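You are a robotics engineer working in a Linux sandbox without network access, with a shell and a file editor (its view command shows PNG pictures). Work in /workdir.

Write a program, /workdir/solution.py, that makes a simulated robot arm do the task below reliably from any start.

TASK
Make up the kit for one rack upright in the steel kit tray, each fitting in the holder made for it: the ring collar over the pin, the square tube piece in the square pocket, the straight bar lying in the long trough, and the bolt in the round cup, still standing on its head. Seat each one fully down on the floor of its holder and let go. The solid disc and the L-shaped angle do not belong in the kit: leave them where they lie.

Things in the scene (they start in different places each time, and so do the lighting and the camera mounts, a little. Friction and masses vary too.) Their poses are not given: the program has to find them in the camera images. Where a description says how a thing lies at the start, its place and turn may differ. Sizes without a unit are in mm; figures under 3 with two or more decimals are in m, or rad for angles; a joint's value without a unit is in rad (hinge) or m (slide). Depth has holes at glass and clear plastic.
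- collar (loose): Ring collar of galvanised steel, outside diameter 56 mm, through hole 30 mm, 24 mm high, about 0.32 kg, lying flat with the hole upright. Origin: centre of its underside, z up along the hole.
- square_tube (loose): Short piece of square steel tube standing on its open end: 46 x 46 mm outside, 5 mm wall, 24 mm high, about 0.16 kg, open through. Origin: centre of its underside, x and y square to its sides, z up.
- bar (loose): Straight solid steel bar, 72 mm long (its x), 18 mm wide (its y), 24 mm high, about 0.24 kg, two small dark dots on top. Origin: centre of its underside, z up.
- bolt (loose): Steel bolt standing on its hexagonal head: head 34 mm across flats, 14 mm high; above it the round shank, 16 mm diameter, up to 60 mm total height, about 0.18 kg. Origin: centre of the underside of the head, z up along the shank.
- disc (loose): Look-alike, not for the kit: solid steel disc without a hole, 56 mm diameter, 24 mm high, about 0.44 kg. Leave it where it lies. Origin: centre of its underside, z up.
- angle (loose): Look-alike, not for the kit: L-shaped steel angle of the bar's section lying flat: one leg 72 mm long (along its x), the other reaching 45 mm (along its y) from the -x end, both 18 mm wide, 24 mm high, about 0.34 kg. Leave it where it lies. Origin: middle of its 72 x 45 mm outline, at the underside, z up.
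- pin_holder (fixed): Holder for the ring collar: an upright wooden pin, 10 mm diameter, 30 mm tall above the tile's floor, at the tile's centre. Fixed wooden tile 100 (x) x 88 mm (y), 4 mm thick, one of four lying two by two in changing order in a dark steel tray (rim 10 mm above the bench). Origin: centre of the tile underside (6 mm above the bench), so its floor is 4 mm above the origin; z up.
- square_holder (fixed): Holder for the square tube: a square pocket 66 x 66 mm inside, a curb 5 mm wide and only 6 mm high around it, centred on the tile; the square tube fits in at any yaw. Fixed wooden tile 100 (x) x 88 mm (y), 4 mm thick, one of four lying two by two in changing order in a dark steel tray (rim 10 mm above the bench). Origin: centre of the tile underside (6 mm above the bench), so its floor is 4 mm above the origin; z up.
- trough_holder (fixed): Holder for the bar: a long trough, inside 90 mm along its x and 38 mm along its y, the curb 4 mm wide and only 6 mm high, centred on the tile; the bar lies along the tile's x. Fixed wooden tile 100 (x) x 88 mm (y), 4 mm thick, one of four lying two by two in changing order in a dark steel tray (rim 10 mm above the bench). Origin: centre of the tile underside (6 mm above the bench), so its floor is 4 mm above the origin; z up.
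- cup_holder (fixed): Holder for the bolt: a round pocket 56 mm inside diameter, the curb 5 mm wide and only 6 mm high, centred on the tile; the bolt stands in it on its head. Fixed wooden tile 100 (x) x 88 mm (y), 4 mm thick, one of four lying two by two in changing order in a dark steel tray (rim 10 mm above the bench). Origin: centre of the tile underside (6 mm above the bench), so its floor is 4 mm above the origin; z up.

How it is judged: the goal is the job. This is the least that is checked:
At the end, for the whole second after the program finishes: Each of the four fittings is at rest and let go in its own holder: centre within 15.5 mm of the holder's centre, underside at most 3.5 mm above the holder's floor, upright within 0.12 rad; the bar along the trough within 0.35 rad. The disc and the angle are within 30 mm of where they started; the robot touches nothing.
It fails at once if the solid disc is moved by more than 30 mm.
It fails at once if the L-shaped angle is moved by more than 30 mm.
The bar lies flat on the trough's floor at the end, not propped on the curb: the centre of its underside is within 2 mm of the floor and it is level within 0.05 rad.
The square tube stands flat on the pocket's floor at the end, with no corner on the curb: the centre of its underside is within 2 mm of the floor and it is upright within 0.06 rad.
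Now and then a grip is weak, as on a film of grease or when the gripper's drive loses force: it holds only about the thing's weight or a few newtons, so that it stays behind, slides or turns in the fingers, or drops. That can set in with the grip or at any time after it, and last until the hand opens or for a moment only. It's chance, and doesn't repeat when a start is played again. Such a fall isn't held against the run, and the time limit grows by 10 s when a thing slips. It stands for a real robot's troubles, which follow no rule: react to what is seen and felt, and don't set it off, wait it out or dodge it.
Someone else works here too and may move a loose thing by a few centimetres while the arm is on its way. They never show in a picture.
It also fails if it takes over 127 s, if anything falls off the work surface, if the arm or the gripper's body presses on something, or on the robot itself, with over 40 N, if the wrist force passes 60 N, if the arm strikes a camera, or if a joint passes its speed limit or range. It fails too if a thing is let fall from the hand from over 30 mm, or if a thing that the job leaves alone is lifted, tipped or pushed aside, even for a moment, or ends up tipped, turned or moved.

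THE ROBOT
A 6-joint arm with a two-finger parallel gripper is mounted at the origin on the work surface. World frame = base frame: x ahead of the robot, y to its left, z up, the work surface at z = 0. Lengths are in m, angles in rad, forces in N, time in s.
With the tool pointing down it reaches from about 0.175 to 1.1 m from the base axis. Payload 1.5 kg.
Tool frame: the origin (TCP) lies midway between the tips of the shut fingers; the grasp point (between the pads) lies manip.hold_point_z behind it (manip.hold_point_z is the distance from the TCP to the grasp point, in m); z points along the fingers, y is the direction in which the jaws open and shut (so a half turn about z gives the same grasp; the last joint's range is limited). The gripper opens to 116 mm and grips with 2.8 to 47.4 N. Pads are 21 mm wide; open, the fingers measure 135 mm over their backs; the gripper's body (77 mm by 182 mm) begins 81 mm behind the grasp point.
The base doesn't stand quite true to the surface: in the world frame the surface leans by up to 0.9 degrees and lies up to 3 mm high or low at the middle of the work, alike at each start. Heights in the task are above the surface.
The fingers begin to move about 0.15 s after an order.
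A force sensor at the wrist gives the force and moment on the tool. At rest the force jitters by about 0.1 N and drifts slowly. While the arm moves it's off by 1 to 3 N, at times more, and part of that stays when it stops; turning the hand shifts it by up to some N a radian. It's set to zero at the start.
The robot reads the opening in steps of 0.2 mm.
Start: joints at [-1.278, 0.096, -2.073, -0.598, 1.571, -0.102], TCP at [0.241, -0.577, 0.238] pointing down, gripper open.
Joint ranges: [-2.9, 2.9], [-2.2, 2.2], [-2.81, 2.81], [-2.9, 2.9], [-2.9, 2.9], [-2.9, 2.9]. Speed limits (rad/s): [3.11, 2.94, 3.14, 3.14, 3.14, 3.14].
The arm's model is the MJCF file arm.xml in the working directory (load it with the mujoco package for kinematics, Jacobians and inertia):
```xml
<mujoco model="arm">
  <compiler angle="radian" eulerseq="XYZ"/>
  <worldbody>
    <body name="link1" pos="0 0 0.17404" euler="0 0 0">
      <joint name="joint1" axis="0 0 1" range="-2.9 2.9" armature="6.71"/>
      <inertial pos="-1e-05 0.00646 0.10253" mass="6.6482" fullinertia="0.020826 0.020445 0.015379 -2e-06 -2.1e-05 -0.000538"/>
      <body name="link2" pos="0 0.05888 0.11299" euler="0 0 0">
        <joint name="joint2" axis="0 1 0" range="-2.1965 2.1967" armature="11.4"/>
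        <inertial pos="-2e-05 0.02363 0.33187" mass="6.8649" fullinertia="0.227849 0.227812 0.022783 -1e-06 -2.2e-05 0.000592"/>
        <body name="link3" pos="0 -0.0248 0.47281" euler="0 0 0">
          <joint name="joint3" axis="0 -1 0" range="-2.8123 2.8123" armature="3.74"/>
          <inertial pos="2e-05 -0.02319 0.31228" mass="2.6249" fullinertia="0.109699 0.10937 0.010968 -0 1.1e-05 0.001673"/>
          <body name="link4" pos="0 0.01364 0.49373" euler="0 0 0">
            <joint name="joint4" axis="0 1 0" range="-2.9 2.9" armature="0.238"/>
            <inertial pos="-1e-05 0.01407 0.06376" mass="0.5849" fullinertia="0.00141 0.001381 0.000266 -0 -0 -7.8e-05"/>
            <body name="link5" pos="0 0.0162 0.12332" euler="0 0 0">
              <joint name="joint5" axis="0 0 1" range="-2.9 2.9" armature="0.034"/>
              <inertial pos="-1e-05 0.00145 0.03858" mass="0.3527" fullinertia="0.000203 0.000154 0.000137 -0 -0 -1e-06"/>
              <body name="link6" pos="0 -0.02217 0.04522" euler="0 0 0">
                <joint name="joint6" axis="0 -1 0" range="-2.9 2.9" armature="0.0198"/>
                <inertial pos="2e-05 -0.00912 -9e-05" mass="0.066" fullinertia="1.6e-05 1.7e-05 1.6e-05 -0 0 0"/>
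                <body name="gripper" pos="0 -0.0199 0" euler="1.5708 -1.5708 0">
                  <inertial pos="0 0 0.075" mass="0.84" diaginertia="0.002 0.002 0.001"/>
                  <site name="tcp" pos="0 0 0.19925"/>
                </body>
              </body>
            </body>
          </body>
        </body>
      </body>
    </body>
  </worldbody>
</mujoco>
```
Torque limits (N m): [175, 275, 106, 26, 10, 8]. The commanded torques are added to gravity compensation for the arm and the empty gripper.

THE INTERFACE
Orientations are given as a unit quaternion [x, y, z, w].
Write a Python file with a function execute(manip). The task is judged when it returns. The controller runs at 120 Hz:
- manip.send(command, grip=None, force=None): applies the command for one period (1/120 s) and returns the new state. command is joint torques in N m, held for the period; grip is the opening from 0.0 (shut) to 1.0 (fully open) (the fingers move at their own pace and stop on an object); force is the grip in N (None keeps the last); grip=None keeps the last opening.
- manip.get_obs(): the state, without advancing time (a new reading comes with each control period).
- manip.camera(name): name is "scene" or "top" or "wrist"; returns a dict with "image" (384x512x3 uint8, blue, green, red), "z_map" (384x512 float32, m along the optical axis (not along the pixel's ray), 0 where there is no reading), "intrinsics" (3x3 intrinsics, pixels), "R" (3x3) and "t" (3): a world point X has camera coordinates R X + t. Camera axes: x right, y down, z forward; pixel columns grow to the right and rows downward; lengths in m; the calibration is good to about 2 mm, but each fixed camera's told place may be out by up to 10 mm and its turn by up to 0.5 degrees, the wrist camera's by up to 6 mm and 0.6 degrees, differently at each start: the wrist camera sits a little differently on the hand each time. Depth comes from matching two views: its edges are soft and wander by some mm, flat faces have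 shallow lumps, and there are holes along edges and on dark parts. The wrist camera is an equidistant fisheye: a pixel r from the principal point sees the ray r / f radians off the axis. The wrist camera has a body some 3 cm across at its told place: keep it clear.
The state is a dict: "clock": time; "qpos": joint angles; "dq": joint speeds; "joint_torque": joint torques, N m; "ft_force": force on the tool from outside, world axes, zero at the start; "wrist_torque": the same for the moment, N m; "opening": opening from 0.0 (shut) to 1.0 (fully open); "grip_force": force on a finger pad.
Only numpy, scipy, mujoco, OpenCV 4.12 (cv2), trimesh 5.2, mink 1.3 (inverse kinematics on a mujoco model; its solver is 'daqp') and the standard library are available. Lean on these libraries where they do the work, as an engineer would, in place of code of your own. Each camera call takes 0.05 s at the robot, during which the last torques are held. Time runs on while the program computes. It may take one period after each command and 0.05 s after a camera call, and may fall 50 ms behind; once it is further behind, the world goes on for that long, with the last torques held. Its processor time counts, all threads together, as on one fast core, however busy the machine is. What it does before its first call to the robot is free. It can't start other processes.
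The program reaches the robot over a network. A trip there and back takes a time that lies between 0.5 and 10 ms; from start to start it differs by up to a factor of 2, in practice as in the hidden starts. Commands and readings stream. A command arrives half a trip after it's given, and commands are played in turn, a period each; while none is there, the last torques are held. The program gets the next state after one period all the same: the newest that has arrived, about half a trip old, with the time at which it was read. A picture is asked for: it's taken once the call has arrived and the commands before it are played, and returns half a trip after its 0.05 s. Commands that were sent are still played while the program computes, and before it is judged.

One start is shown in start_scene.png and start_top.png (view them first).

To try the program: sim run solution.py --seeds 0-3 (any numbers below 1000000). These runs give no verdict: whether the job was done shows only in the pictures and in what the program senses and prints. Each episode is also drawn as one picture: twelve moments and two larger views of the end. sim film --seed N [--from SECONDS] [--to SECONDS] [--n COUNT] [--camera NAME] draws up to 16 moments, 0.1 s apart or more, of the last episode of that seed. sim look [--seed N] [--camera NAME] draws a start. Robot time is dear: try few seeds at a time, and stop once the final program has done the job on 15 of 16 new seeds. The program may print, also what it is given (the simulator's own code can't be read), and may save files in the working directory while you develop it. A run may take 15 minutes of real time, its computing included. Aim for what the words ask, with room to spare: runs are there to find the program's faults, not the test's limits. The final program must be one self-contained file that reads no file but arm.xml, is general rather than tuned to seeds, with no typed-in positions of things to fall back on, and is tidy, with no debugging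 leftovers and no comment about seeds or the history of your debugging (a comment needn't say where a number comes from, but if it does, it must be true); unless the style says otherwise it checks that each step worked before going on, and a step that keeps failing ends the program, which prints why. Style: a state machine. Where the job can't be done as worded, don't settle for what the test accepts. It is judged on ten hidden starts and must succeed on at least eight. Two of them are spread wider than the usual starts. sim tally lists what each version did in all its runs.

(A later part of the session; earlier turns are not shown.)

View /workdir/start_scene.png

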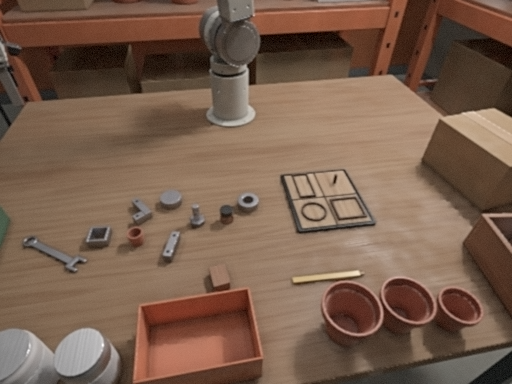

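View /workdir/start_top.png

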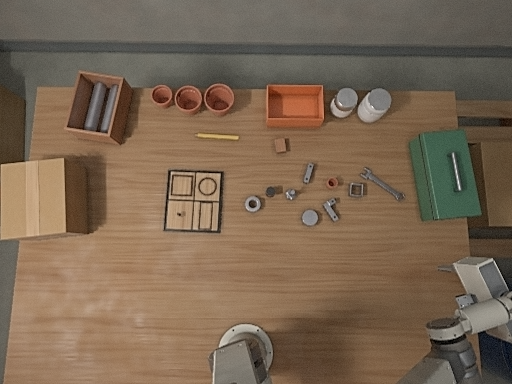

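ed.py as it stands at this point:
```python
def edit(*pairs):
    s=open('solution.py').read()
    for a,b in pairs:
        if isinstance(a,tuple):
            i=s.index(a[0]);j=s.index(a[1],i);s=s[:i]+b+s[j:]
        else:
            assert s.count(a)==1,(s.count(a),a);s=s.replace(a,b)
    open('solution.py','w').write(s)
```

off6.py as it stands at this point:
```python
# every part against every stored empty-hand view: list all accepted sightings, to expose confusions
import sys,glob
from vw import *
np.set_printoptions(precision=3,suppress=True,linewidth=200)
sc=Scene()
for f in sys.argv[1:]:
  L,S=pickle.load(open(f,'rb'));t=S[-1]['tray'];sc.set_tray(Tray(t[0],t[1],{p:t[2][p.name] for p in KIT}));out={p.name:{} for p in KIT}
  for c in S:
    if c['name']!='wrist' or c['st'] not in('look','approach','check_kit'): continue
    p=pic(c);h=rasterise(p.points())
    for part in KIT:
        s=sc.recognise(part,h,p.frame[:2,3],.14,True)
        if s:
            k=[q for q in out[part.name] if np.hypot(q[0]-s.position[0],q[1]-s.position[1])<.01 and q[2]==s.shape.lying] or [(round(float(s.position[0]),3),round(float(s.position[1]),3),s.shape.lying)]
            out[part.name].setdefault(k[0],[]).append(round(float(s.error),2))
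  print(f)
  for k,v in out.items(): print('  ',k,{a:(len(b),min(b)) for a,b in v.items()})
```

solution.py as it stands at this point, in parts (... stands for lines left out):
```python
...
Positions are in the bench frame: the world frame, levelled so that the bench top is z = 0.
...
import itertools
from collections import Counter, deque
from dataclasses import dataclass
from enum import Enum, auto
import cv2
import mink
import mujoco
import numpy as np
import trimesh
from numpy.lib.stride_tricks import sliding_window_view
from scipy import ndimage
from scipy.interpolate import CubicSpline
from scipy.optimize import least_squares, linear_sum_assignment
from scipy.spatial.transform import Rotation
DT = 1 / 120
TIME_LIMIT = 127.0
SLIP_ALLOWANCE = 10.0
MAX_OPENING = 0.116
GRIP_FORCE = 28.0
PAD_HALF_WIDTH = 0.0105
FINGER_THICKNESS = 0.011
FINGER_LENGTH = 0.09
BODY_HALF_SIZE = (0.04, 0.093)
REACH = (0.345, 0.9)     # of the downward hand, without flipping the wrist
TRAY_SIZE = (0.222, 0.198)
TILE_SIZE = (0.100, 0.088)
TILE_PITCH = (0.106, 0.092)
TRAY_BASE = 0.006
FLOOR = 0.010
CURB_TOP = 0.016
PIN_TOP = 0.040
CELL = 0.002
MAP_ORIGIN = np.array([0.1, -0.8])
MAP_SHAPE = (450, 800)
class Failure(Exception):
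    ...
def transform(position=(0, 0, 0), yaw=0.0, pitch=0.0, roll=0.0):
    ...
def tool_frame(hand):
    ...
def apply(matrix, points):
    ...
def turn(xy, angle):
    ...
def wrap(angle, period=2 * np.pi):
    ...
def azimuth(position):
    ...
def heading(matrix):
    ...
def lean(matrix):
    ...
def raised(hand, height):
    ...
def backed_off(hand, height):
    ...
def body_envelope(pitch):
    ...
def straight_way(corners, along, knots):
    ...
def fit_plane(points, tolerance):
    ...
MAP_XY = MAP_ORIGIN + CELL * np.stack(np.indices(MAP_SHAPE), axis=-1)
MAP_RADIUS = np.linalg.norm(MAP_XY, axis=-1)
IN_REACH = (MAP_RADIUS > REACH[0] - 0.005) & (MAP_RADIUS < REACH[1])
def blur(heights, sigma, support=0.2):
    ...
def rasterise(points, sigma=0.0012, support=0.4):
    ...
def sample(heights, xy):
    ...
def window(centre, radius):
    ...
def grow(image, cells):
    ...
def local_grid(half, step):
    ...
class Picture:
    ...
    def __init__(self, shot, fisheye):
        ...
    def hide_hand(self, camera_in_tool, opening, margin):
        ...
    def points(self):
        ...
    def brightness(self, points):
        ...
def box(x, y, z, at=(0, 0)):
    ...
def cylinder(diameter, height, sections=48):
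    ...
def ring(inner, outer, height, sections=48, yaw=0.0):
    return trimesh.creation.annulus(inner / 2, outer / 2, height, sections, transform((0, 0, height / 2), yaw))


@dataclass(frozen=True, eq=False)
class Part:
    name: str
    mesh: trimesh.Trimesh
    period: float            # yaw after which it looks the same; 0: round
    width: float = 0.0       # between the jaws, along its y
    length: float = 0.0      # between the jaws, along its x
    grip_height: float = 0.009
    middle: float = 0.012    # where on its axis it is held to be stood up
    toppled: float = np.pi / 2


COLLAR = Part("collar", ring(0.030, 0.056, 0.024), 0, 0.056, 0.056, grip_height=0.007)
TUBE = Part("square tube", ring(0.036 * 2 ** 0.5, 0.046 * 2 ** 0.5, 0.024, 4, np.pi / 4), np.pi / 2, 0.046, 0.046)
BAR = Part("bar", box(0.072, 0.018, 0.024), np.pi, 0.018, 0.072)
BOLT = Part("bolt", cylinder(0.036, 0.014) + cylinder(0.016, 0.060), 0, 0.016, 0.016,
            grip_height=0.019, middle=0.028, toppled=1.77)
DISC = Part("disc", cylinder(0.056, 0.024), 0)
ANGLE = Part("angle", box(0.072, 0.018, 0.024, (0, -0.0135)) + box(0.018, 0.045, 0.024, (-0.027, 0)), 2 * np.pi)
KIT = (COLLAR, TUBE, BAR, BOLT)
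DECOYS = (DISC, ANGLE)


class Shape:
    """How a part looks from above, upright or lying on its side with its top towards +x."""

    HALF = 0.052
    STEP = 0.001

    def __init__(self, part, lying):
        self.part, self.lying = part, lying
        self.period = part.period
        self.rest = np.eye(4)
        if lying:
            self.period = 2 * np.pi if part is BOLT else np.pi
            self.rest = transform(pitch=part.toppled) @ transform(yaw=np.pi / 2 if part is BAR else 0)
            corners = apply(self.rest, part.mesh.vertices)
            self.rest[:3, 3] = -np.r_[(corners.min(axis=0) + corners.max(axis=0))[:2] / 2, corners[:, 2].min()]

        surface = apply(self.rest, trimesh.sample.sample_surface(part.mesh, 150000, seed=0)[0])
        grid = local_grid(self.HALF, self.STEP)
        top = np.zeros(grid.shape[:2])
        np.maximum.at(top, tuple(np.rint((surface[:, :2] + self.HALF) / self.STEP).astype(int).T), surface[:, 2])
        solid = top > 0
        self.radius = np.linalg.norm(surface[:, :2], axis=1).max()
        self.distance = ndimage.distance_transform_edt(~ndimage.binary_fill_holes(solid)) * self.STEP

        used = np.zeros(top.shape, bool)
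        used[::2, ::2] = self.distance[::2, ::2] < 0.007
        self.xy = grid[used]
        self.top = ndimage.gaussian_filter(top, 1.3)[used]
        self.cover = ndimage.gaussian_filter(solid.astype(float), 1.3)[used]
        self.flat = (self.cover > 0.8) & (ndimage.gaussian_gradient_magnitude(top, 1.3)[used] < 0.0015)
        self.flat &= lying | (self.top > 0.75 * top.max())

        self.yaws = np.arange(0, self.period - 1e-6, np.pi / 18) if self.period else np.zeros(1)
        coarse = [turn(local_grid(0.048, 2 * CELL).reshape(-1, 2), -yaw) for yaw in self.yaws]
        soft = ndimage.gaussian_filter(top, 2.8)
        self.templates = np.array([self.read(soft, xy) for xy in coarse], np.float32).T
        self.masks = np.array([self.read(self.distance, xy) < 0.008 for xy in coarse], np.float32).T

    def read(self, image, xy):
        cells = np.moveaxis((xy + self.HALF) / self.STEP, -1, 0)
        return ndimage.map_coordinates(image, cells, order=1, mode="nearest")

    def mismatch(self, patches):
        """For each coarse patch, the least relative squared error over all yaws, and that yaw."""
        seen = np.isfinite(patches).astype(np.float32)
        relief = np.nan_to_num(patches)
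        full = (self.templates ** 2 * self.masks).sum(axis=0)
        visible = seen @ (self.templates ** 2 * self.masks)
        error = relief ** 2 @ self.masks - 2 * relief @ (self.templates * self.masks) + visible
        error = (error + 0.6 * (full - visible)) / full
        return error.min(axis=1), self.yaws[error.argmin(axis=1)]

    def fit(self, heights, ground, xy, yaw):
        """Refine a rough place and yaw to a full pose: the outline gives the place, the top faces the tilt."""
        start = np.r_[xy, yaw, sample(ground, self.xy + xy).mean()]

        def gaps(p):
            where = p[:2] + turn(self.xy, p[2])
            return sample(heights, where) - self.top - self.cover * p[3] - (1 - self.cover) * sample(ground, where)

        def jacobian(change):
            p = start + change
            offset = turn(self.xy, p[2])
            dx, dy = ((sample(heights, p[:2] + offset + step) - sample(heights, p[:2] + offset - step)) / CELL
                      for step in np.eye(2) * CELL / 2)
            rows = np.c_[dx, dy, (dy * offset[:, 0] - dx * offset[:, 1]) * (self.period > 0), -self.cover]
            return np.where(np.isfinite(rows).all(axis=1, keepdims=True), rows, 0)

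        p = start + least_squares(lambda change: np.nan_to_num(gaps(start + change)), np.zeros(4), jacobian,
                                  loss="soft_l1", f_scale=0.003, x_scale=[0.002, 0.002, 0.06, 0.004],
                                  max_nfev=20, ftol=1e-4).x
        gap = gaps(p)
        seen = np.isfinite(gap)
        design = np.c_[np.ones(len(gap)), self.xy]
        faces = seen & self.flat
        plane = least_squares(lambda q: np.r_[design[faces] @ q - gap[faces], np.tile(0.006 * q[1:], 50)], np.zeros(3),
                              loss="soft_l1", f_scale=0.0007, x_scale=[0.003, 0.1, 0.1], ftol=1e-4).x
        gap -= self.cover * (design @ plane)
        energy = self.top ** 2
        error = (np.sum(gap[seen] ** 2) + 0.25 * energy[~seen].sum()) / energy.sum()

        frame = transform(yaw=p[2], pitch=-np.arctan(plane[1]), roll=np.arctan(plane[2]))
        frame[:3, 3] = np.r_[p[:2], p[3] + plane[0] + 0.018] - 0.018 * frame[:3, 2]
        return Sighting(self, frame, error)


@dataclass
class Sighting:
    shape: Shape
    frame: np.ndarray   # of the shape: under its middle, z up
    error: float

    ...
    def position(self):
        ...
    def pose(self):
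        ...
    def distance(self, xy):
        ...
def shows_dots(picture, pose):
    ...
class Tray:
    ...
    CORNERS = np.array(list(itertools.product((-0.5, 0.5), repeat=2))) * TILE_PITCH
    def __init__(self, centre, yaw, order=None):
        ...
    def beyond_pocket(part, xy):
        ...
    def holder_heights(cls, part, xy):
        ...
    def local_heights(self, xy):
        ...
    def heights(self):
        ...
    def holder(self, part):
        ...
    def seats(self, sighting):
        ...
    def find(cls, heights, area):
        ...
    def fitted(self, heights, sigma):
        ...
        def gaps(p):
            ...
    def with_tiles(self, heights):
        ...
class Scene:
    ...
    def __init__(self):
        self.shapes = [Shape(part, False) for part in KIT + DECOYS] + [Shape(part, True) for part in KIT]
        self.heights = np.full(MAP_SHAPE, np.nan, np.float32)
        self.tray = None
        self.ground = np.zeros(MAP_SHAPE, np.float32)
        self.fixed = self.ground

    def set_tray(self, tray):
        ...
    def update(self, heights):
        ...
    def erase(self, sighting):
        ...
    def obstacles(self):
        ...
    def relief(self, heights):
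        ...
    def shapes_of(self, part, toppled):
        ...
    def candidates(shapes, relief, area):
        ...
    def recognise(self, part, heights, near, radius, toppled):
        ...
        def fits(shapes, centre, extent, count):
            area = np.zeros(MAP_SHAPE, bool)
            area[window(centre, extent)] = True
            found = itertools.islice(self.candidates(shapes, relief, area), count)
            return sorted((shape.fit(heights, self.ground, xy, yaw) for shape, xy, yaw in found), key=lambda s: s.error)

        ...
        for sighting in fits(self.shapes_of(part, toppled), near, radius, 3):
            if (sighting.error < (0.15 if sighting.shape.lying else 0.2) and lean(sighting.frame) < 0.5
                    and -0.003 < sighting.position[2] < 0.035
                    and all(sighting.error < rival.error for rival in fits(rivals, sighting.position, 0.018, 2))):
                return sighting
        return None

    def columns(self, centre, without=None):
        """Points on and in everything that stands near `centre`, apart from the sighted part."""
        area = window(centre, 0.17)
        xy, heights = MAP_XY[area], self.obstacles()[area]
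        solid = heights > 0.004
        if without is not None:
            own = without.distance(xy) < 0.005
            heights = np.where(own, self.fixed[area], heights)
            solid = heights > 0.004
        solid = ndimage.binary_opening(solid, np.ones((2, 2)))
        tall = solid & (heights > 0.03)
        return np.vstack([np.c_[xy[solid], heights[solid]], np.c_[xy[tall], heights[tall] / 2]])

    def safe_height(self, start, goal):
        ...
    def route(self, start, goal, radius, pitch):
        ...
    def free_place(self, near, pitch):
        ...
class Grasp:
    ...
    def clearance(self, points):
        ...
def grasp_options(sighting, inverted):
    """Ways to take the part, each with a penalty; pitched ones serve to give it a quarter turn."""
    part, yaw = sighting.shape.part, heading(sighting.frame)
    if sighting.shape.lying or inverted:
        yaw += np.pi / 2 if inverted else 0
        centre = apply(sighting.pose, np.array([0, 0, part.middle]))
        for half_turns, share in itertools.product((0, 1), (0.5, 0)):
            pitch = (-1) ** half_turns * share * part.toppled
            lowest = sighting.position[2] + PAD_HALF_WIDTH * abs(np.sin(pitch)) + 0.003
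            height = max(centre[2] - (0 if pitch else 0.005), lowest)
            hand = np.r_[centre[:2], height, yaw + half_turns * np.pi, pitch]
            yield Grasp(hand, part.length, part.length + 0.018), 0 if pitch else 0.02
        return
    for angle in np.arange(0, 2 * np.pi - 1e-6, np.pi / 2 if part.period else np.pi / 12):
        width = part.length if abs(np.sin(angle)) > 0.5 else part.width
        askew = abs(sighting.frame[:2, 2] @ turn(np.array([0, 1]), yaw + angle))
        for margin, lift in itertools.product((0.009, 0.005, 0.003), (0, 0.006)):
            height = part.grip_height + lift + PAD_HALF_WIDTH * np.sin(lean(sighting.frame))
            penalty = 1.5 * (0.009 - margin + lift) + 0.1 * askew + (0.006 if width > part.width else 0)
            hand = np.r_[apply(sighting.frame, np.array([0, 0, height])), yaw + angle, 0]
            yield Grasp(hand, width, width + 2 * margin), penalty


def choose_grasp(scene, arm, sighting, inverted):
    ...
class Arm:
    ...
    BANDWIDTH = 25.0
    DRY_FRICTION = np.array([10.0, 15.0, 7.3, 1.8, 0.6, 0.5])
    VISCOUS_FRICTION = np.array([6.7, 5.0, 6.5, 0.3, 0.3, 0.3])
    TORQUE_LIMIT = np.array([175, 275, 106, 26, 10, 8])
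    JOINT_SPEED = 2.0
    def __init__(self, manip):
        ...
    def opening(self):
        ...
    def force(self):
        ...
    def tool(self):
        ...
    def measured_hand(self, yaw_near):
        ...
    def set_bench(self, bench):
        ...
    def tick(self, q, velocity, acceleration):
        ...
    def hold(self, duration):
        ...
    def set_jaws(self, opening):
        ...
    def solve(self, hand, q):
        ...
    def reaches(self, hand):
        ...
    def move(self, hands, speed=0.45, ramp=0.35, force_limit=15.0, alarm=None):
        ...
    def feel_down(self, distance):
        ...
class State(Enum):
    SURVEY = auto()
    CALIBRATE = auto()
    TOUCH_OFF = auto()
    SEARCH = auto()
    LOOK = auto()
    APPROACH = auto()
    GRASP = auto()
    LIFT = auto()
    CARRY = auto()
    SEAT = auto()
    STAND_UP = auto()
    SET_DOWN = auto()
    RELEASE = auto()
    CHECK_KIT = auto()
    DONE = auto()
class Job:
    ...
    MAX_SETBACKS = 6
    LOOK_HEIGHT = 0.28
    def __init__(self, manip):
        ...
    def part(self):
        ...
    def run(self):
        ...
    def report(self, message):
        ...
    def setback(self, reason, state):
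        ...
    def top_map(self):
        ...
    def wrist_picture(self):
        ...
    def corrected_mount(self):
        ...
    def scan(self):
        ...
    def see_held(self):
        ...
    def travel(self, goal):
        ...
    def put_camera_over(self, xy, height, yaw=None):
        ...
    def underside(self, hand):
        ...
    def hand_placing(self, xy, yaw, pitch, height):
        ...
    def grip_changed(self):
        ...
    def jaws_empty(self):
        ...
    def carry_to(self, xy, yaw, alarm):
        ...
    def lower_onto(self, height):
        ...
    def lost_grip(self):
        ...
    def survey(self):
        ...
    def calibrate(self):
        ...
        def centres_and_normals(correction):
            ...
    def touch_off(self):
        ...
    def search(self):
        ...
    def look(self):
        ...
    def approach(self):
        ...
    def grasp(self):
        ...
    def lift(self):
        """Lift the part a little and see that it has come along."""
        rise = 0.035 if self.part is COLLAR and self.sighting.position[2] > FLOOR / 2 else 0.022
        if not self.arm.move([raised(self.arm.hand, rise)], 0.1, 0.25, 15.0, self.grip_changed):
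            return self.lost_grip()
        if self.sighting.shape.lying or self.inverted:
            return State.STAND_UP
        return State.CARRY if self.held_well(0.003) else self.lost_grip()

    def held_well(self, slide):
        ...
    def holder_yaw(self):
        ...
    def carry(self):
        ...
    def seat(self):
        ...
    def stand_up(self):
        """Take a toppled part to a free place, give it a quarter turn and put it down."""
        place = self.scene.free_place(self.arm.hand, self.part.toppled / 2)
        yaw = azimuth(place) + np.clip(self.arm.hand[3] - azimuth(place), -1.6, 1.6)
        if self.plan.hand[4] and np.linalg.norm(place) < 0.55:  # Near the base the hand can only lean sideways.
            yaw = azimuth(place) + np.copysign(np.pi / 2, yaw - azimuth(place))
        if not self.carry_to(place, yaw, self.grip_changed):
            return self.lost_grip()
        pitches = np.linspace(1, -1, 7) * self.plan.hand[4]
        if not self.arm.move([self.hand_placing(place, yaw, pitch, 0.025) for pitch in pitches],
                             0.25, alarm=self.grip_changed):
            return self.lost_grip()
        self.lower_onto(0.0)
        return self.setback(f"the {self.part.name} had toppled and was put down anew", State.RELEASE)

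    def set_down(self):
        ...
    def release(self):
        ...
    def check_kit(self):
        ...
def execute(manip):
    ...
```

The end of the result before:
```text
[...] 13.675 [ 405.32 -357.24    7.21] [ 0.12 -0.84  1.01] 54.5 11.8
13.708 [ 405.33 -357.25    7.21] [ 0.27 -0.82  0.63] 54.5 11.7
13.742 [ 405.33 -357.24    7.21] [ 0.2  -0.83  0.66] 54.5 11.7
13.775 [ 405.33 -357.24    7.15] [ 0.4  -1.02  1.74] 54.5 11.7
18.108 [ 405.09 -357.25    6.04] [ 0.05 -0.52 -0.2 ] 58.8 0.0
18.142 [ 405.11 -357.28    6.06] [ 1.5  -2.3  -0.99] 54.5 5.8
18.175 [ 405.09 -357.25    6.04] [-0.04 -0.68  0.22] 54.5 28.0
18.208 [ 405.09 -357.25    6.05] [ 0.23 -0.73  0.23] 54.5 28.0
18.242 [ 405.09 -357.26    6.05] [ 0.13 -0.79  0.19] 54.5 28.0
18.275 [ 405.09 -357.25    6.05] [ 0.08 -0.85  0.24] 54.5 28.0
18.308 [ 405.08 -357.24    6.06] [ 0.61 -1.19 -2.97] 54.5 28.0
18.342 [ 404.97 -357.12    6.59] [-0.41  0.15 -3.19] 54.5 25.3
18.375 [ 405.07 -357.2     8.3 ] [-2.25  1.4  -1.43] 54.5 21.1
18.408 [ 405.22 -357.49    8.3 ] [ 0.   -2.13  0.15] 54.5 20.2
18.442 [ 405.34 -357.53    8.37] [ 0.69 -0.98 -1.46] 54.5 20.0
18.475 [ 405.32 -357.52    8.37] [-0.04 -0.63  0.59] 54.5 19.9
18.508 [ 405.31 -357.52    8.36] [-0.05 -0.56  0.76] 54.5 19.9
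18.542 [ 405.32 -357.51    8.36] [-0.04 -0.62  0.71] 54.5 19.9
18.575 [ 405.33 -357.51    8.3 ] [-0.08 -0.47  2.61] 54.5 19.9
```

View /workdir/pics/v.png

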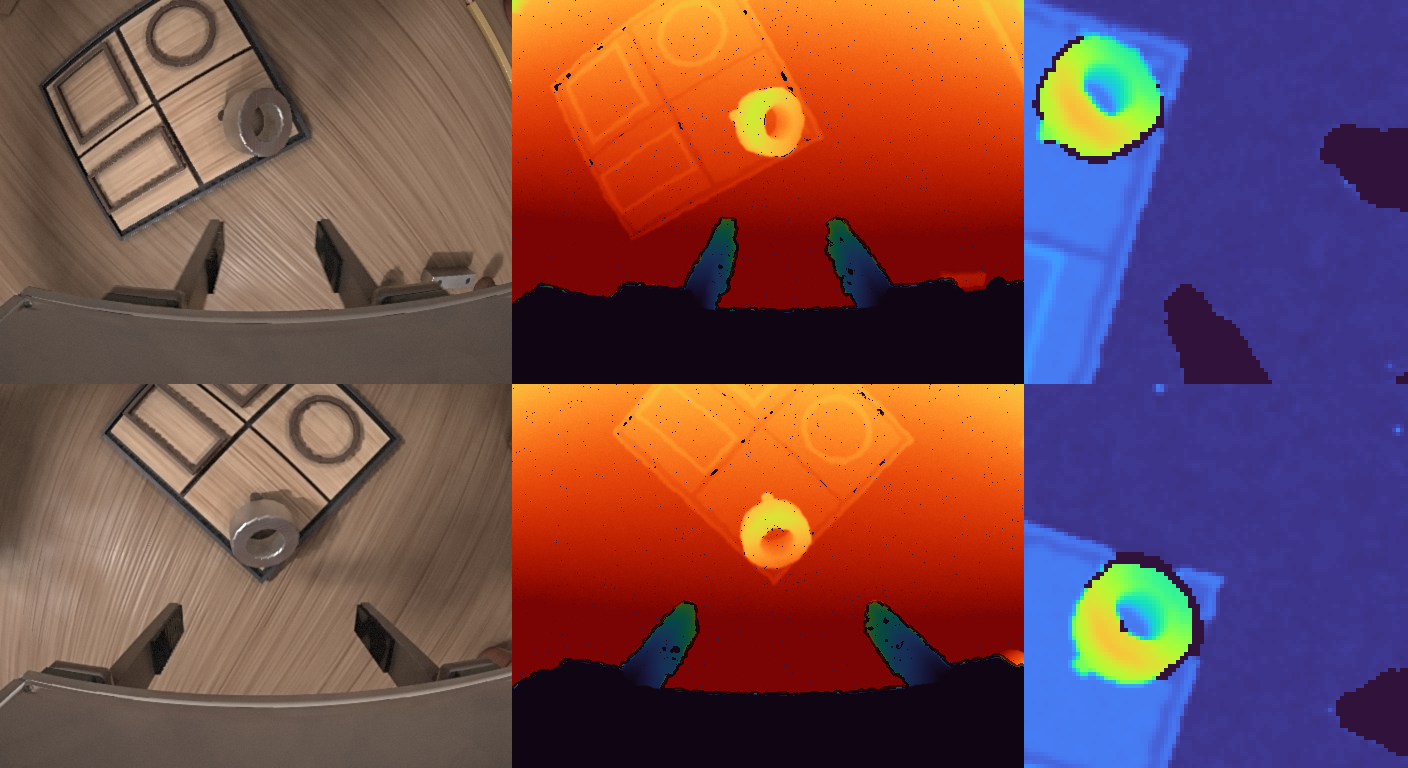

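```bash
cd /workdir; python - <<'E'
from ed import edit
edit(
(('    """How a part looks from above','            corners = apply(self.rest'),'''    """How a part looks from above, upright or tipped by an angle with its top towards +x."""

    HALF = 0.052
    STEP = 0.001

    def __init__(self, part, tip=0.0):
        self.part, self.lying = part, tip > 0
        self.period = part.period
        self.rest = np.eye(4)
        if self.lying:
            self.period = np.pi if tip == np.pi / 2 else 2 * np.pi
            self.rest = transform(pitch=tip) @ transform(yaw=np.pi / 2 if part is BAR else 0)
'''),
("self.flat &= lying |","self.flat &= self.lying |"),
("        self.xy = grid[used]\n","        self.xy = grid[used]\n        self.within = self.distance[used] == 0\n"),
("        error = (np.sum(gap[seen] ** 2) + 0.25 * energy[~seen].sum()) / energy.sum()\n","        errors = np.where(seen, gap ** 2, 0.25 * energy) / energy.sum()\n"),
("Sighting(self, frame, error)","Sighting(self, frame, errors.sum(), errors[self.within].sum())"),
("    error: float\n","    error: float        # relative squared misfit, with a margin around the outline\n    inner_error: float  # the same within the outline, where neighbours do not count\n"),
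("[Shape(part, False) for part in KIT + DECOYS] + [Shape(part, True) for part in KIT]","([Shape(part) for part in KIT + DECOYS] + [Shape(part, part.toppled) for part in KIT]\n                       + [Shape(part, LEANING) for part in (COLLAR, TUBE)])"),
("DECOYS = (DISC, ANGLE)\n","DECOYS = (DISC, ANGLE)\nLEANING = 0.65               # of a part that has come down against the pin or another part\n"),
(("            return sorted((shape.fit","    def columns("),'''            sightings = (shape.fit(heights, self.ground, xy, yaw) for shape, xy, yaw in found)
            return sorted(filter(self.can_rest, sightings), key=lambda sighting: sighting.error)

        rivals = [shape for shape in self.shapes if shape.part is not part and not shape.lying]
        for sighting in fits(self.shapes_of(part, toppled), near, radius, 4 if toppled else 2):
            if (sighting.error < 0.28 and sighting.inner_error < 0.1
                    and all(sighting.error < rival.error for rival in fits(rivals, sighting.position, 0.018, 3))):
                return sighting
        return None

    def can_rest(self, sighting):
        """Whether a thing could lie like this: not sunk into the bench or the tray, nor high over them."""
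        corners = apply(sighting.pose, sighting.shape.part.mesh.vertices)
        around = corners[:, None, :2] + local_grid(0.003, 0.003).reshape(-1, 2)
        gap = (corners[:, 2] - sample(self.ground, around).min(axis=1)).min()
        return -0.004 < gap < 0.028 and lean(sighting.frame) < 0.5

'''),
("        for half_turns, share in","        tip = part.toppled if inverted else lean(sighting.pose)\n        for half_turns, share in"),
("share * part.toppled","share * tip"),
("pitched ones serve to give it a quarter turn","pitched ones serve to tip it upright"),
("give it a quarter turn and put it down","tip it upright and put it down"),
("free_place(self.arm.hand, self.part.toppled / 2)","free_place(self.arm.hand, self.plan.hand[4] or self.part.toppled / 2)"),
("self.sighting.position[2] > FLOOR / 2 else","self.scene.fixed[window(self.arm.hand, 0.04)].max() > CURB_TOP + 0.01 else"),
)
E
sed -i 's/append(round(float(s.error),2))/append((round(float(s.inner_error),3),round(float(s.error),2)))/; s/(len(b),min(b))/(len(b),min(b),max(b))/' off6.py
mv data/r* old; for f in 21935776 21939774 21939359 21915785 21907511 21889408 21916792; do OMP_NUM_THREADS=1 python off6.py old/r$f.pkl > /tmp/o$f.txt 2>&1 & done; wait; cat /tmp/o2*.txt
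```

```text
Traceback (most recent call last):
  File "/workdir/off6.py", line 7, in <module>
    L,S=pickle.load(open(f,'rb'));t=S[-1]['tray'];sc.set_tray(Tray(t[0],t[1],{p:t[2][p.name] for p in KIT}));out={p.name:{} for p in KIT}
                                                                                ~~~~^^^^^^^^
KeyError: 'collar'
old/r21907511.pkl
   collar {(0.539, -0.142, False): (1, (0.031, 0.03), (0.031, 0.03))}
   square tube {(0.498, -0.204, True): (1, (0.095, 0.17), (0.095, 0.17))}
   bar {(0.537, 0.058, False): (3, (0.005, 0.02), (0.008, 0.03)), (0.536, 0.059, True): (2, (0.01, 0.02), (0.022, 0.03)), (0.564, 0.297, False): (1, (0.007, 0.02), (0.007, 0.02))}
   bolt {(0.629, -0.224, False): (1, (0.015, 0.02), (0.015, 0.02)), (0.509, -0.387, True): (1, (0.02, 0.03), (0.02, 0.03)), (0.503, -0.386, False): (2, (0.016, 0.02), (0.042, 0.04)), (0.459, 0.314, False): (2, (0.024, 0.03), (0.04, 0.04))}
old/r21915785.pkl
   collar {(0.697, -0.138, False): (2, (0.009, 0.01), (0.017, 0.02)), (0.577, 0.279, False): (2, (0.014, 0.02), (0.029, 0.04)), (0.567, 0.365, False): (3, (0.051, 0.06), (0.08, 0.08))}
   square tube {(0.553, -0.363, False): (2, (0.018, 0.05), (0.031, 0.07)), (0.456, 0.318, False): (3, (0.041, 0.14), (0.054, 0.13))}
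   bar {(0.56, -0.09, False): (7, (0.008, 0.02), (0.016, 0.02))}
   bolt {(0.453, -0.106, False): (10, (0.032, 0.03), (0.057, 0.06))}
old/r21916792.pkl
   collar {(0.523, -0.152, False): (2, (0.018, 0.02), (0.023, 0.03)), (0.597, 0.278, False): (2, (0.009, 0.04), (0.02, 0.05)), (0.621, 0.3, False): (7, (0.048, 0.05), (0.071, 0.07))}
   square tube {(0.686, 0.058, False): (2, (0.02, 0.05), (0.034, 0.06)), (0.525, 0.274, False): (2, (0.02, 0.07), (0.038, 0.07)), (0.517, 0.282, False): (5, (0.019, 0.08), (0.052, 0.07))}
   bar {(0.599, -0.29, False): (5, (0.005, 0.02), (0.021, 0.03)), (0.611, 0.117, False): (2, (0.005, 0.02), (0.008, 0.02)), (0.636, 0.21, False): (3, (0.005, 0.01), (0.01, 0.02))}
   bolt {(0.657, -0.141, False): (6, (0.011, 0.01), (0.049, 0.05)), (0.541, 0.168, False): (2, (0.007, 0.01), (0.043, 0.05)), (0.53, 0.192, False): (2, (0.009, 0.01), (0.03, 0.03))}
old/r21935776.pkl
   collar {(0.694, -0.141, False): (2, (0.01, 0.02), (0.017, 0.02)), (0.504, 0.219, True): (8, (0.014, 0.02), (0.023, 0.04))}
   square tube {(0.497, 0.227, True): (7, (0.04, 0.19), (0.059, 0.21)), (0.392, -0.419, False): (1, (0.018, 0.06), (0.018, 0.06))}
   bar {(0.549, -0.069, False): (6, (0.01, 0.03), (0.015, 0.03))}
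   bolt {}
old/r21939359.pkl
   collar {(0.592, -0.301, False): (2, (0.01, 0.01), (0.028, 0.03)), (0.496, 0.391, False): (2, (0.023, 0.05), (0.056, 0.07)), (0.511, 0.426, False): (7, (0.046, 0.05), (0.099, 0.1))}
   square tube {(0.62, -0.219, False): (4, (0.014, 0.04), (0.043, 0.07)), (0.389, 0.337, False): (2, (0.041, 0.11), (0.057, 0.09)), (0.389, 0.355, False): (9, (0.018, 0.05), (0.091, 0.11))}
   bar {(0.68, -0.066, False): (3, (0.005, 0.01), (0.007, 0.02)), (0.635, -0.032, False): (2, (0.004, 0.01), (0.005, 0.02)), (0.422, 0.405, True): (2, (0.009, 0.02), (0.016, 0.02)), (0.268, 0.386, True): (1, (0.007, 0.01), (0.007, 0.01)), (0.268, 0.386, False): (2, (0.004, 0.01), (0.006, 0.02)), (0.407, 0.446, False): (2, (0.005, 0.02), (0.013, 0.02))}
   bolt {(0.5, -0.046, False): (2, (0.017, 0.02), (0.035, 0.04)), (0.5, 0.244, False): (2, (0.016, 0.02), (0.042, 0.04)), (0.492, 0.335, False): (2, (0.011, 0.01), (0.036, 0.04))}
old/r21939774.pkl
   collar {(0.405, -0.357, False): (6, (0.007, 0.01), (0.025, 0.03)), (0.471, 0.123, False): (2, (0.034, 0.05), (0.044, 0.05)), (0.495, 0.199, False): (10, (0.053, 0.06), (0.087, 0.09))}
   square tube {(0.592, -0.182, False): (2, (0.017, 0.06), (0.045, 0.07)), (0.395, 0.185, False): (2, (0.042, 0.11), (0.043, 0.14)), (0.39, 0.221, False): (5, (0.016, 0.04), (0.047, 0.07))}
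   bar {(0.357, -0.228, False): (8, (0.004, 0.01), (0.012, 0.02)), (0.534, 0.228, True): (2, (0.014, 0.15), (0.018, 0.14)), (0.63, 0.229, True): (2, (0.008, 0.02), (0.017, 0.02)), (0.631, 0.23, False): (2, (0.004, 0.01), (0.005, 0.02)), (0.514, 0.289, False): (3, (0.007, 0.02), (0.014, 0.02))}
   bolt {(0.643, 0.009, False): (3, (0.016, 0.02), (0.056, 0.06)), (0.386, 0.293, False): (2, (0.031, 0.03), (0.06, 0.06)), (0.41, 0.311, False): (2, (0.018, 0.02), (0.033, 0.04))}
```

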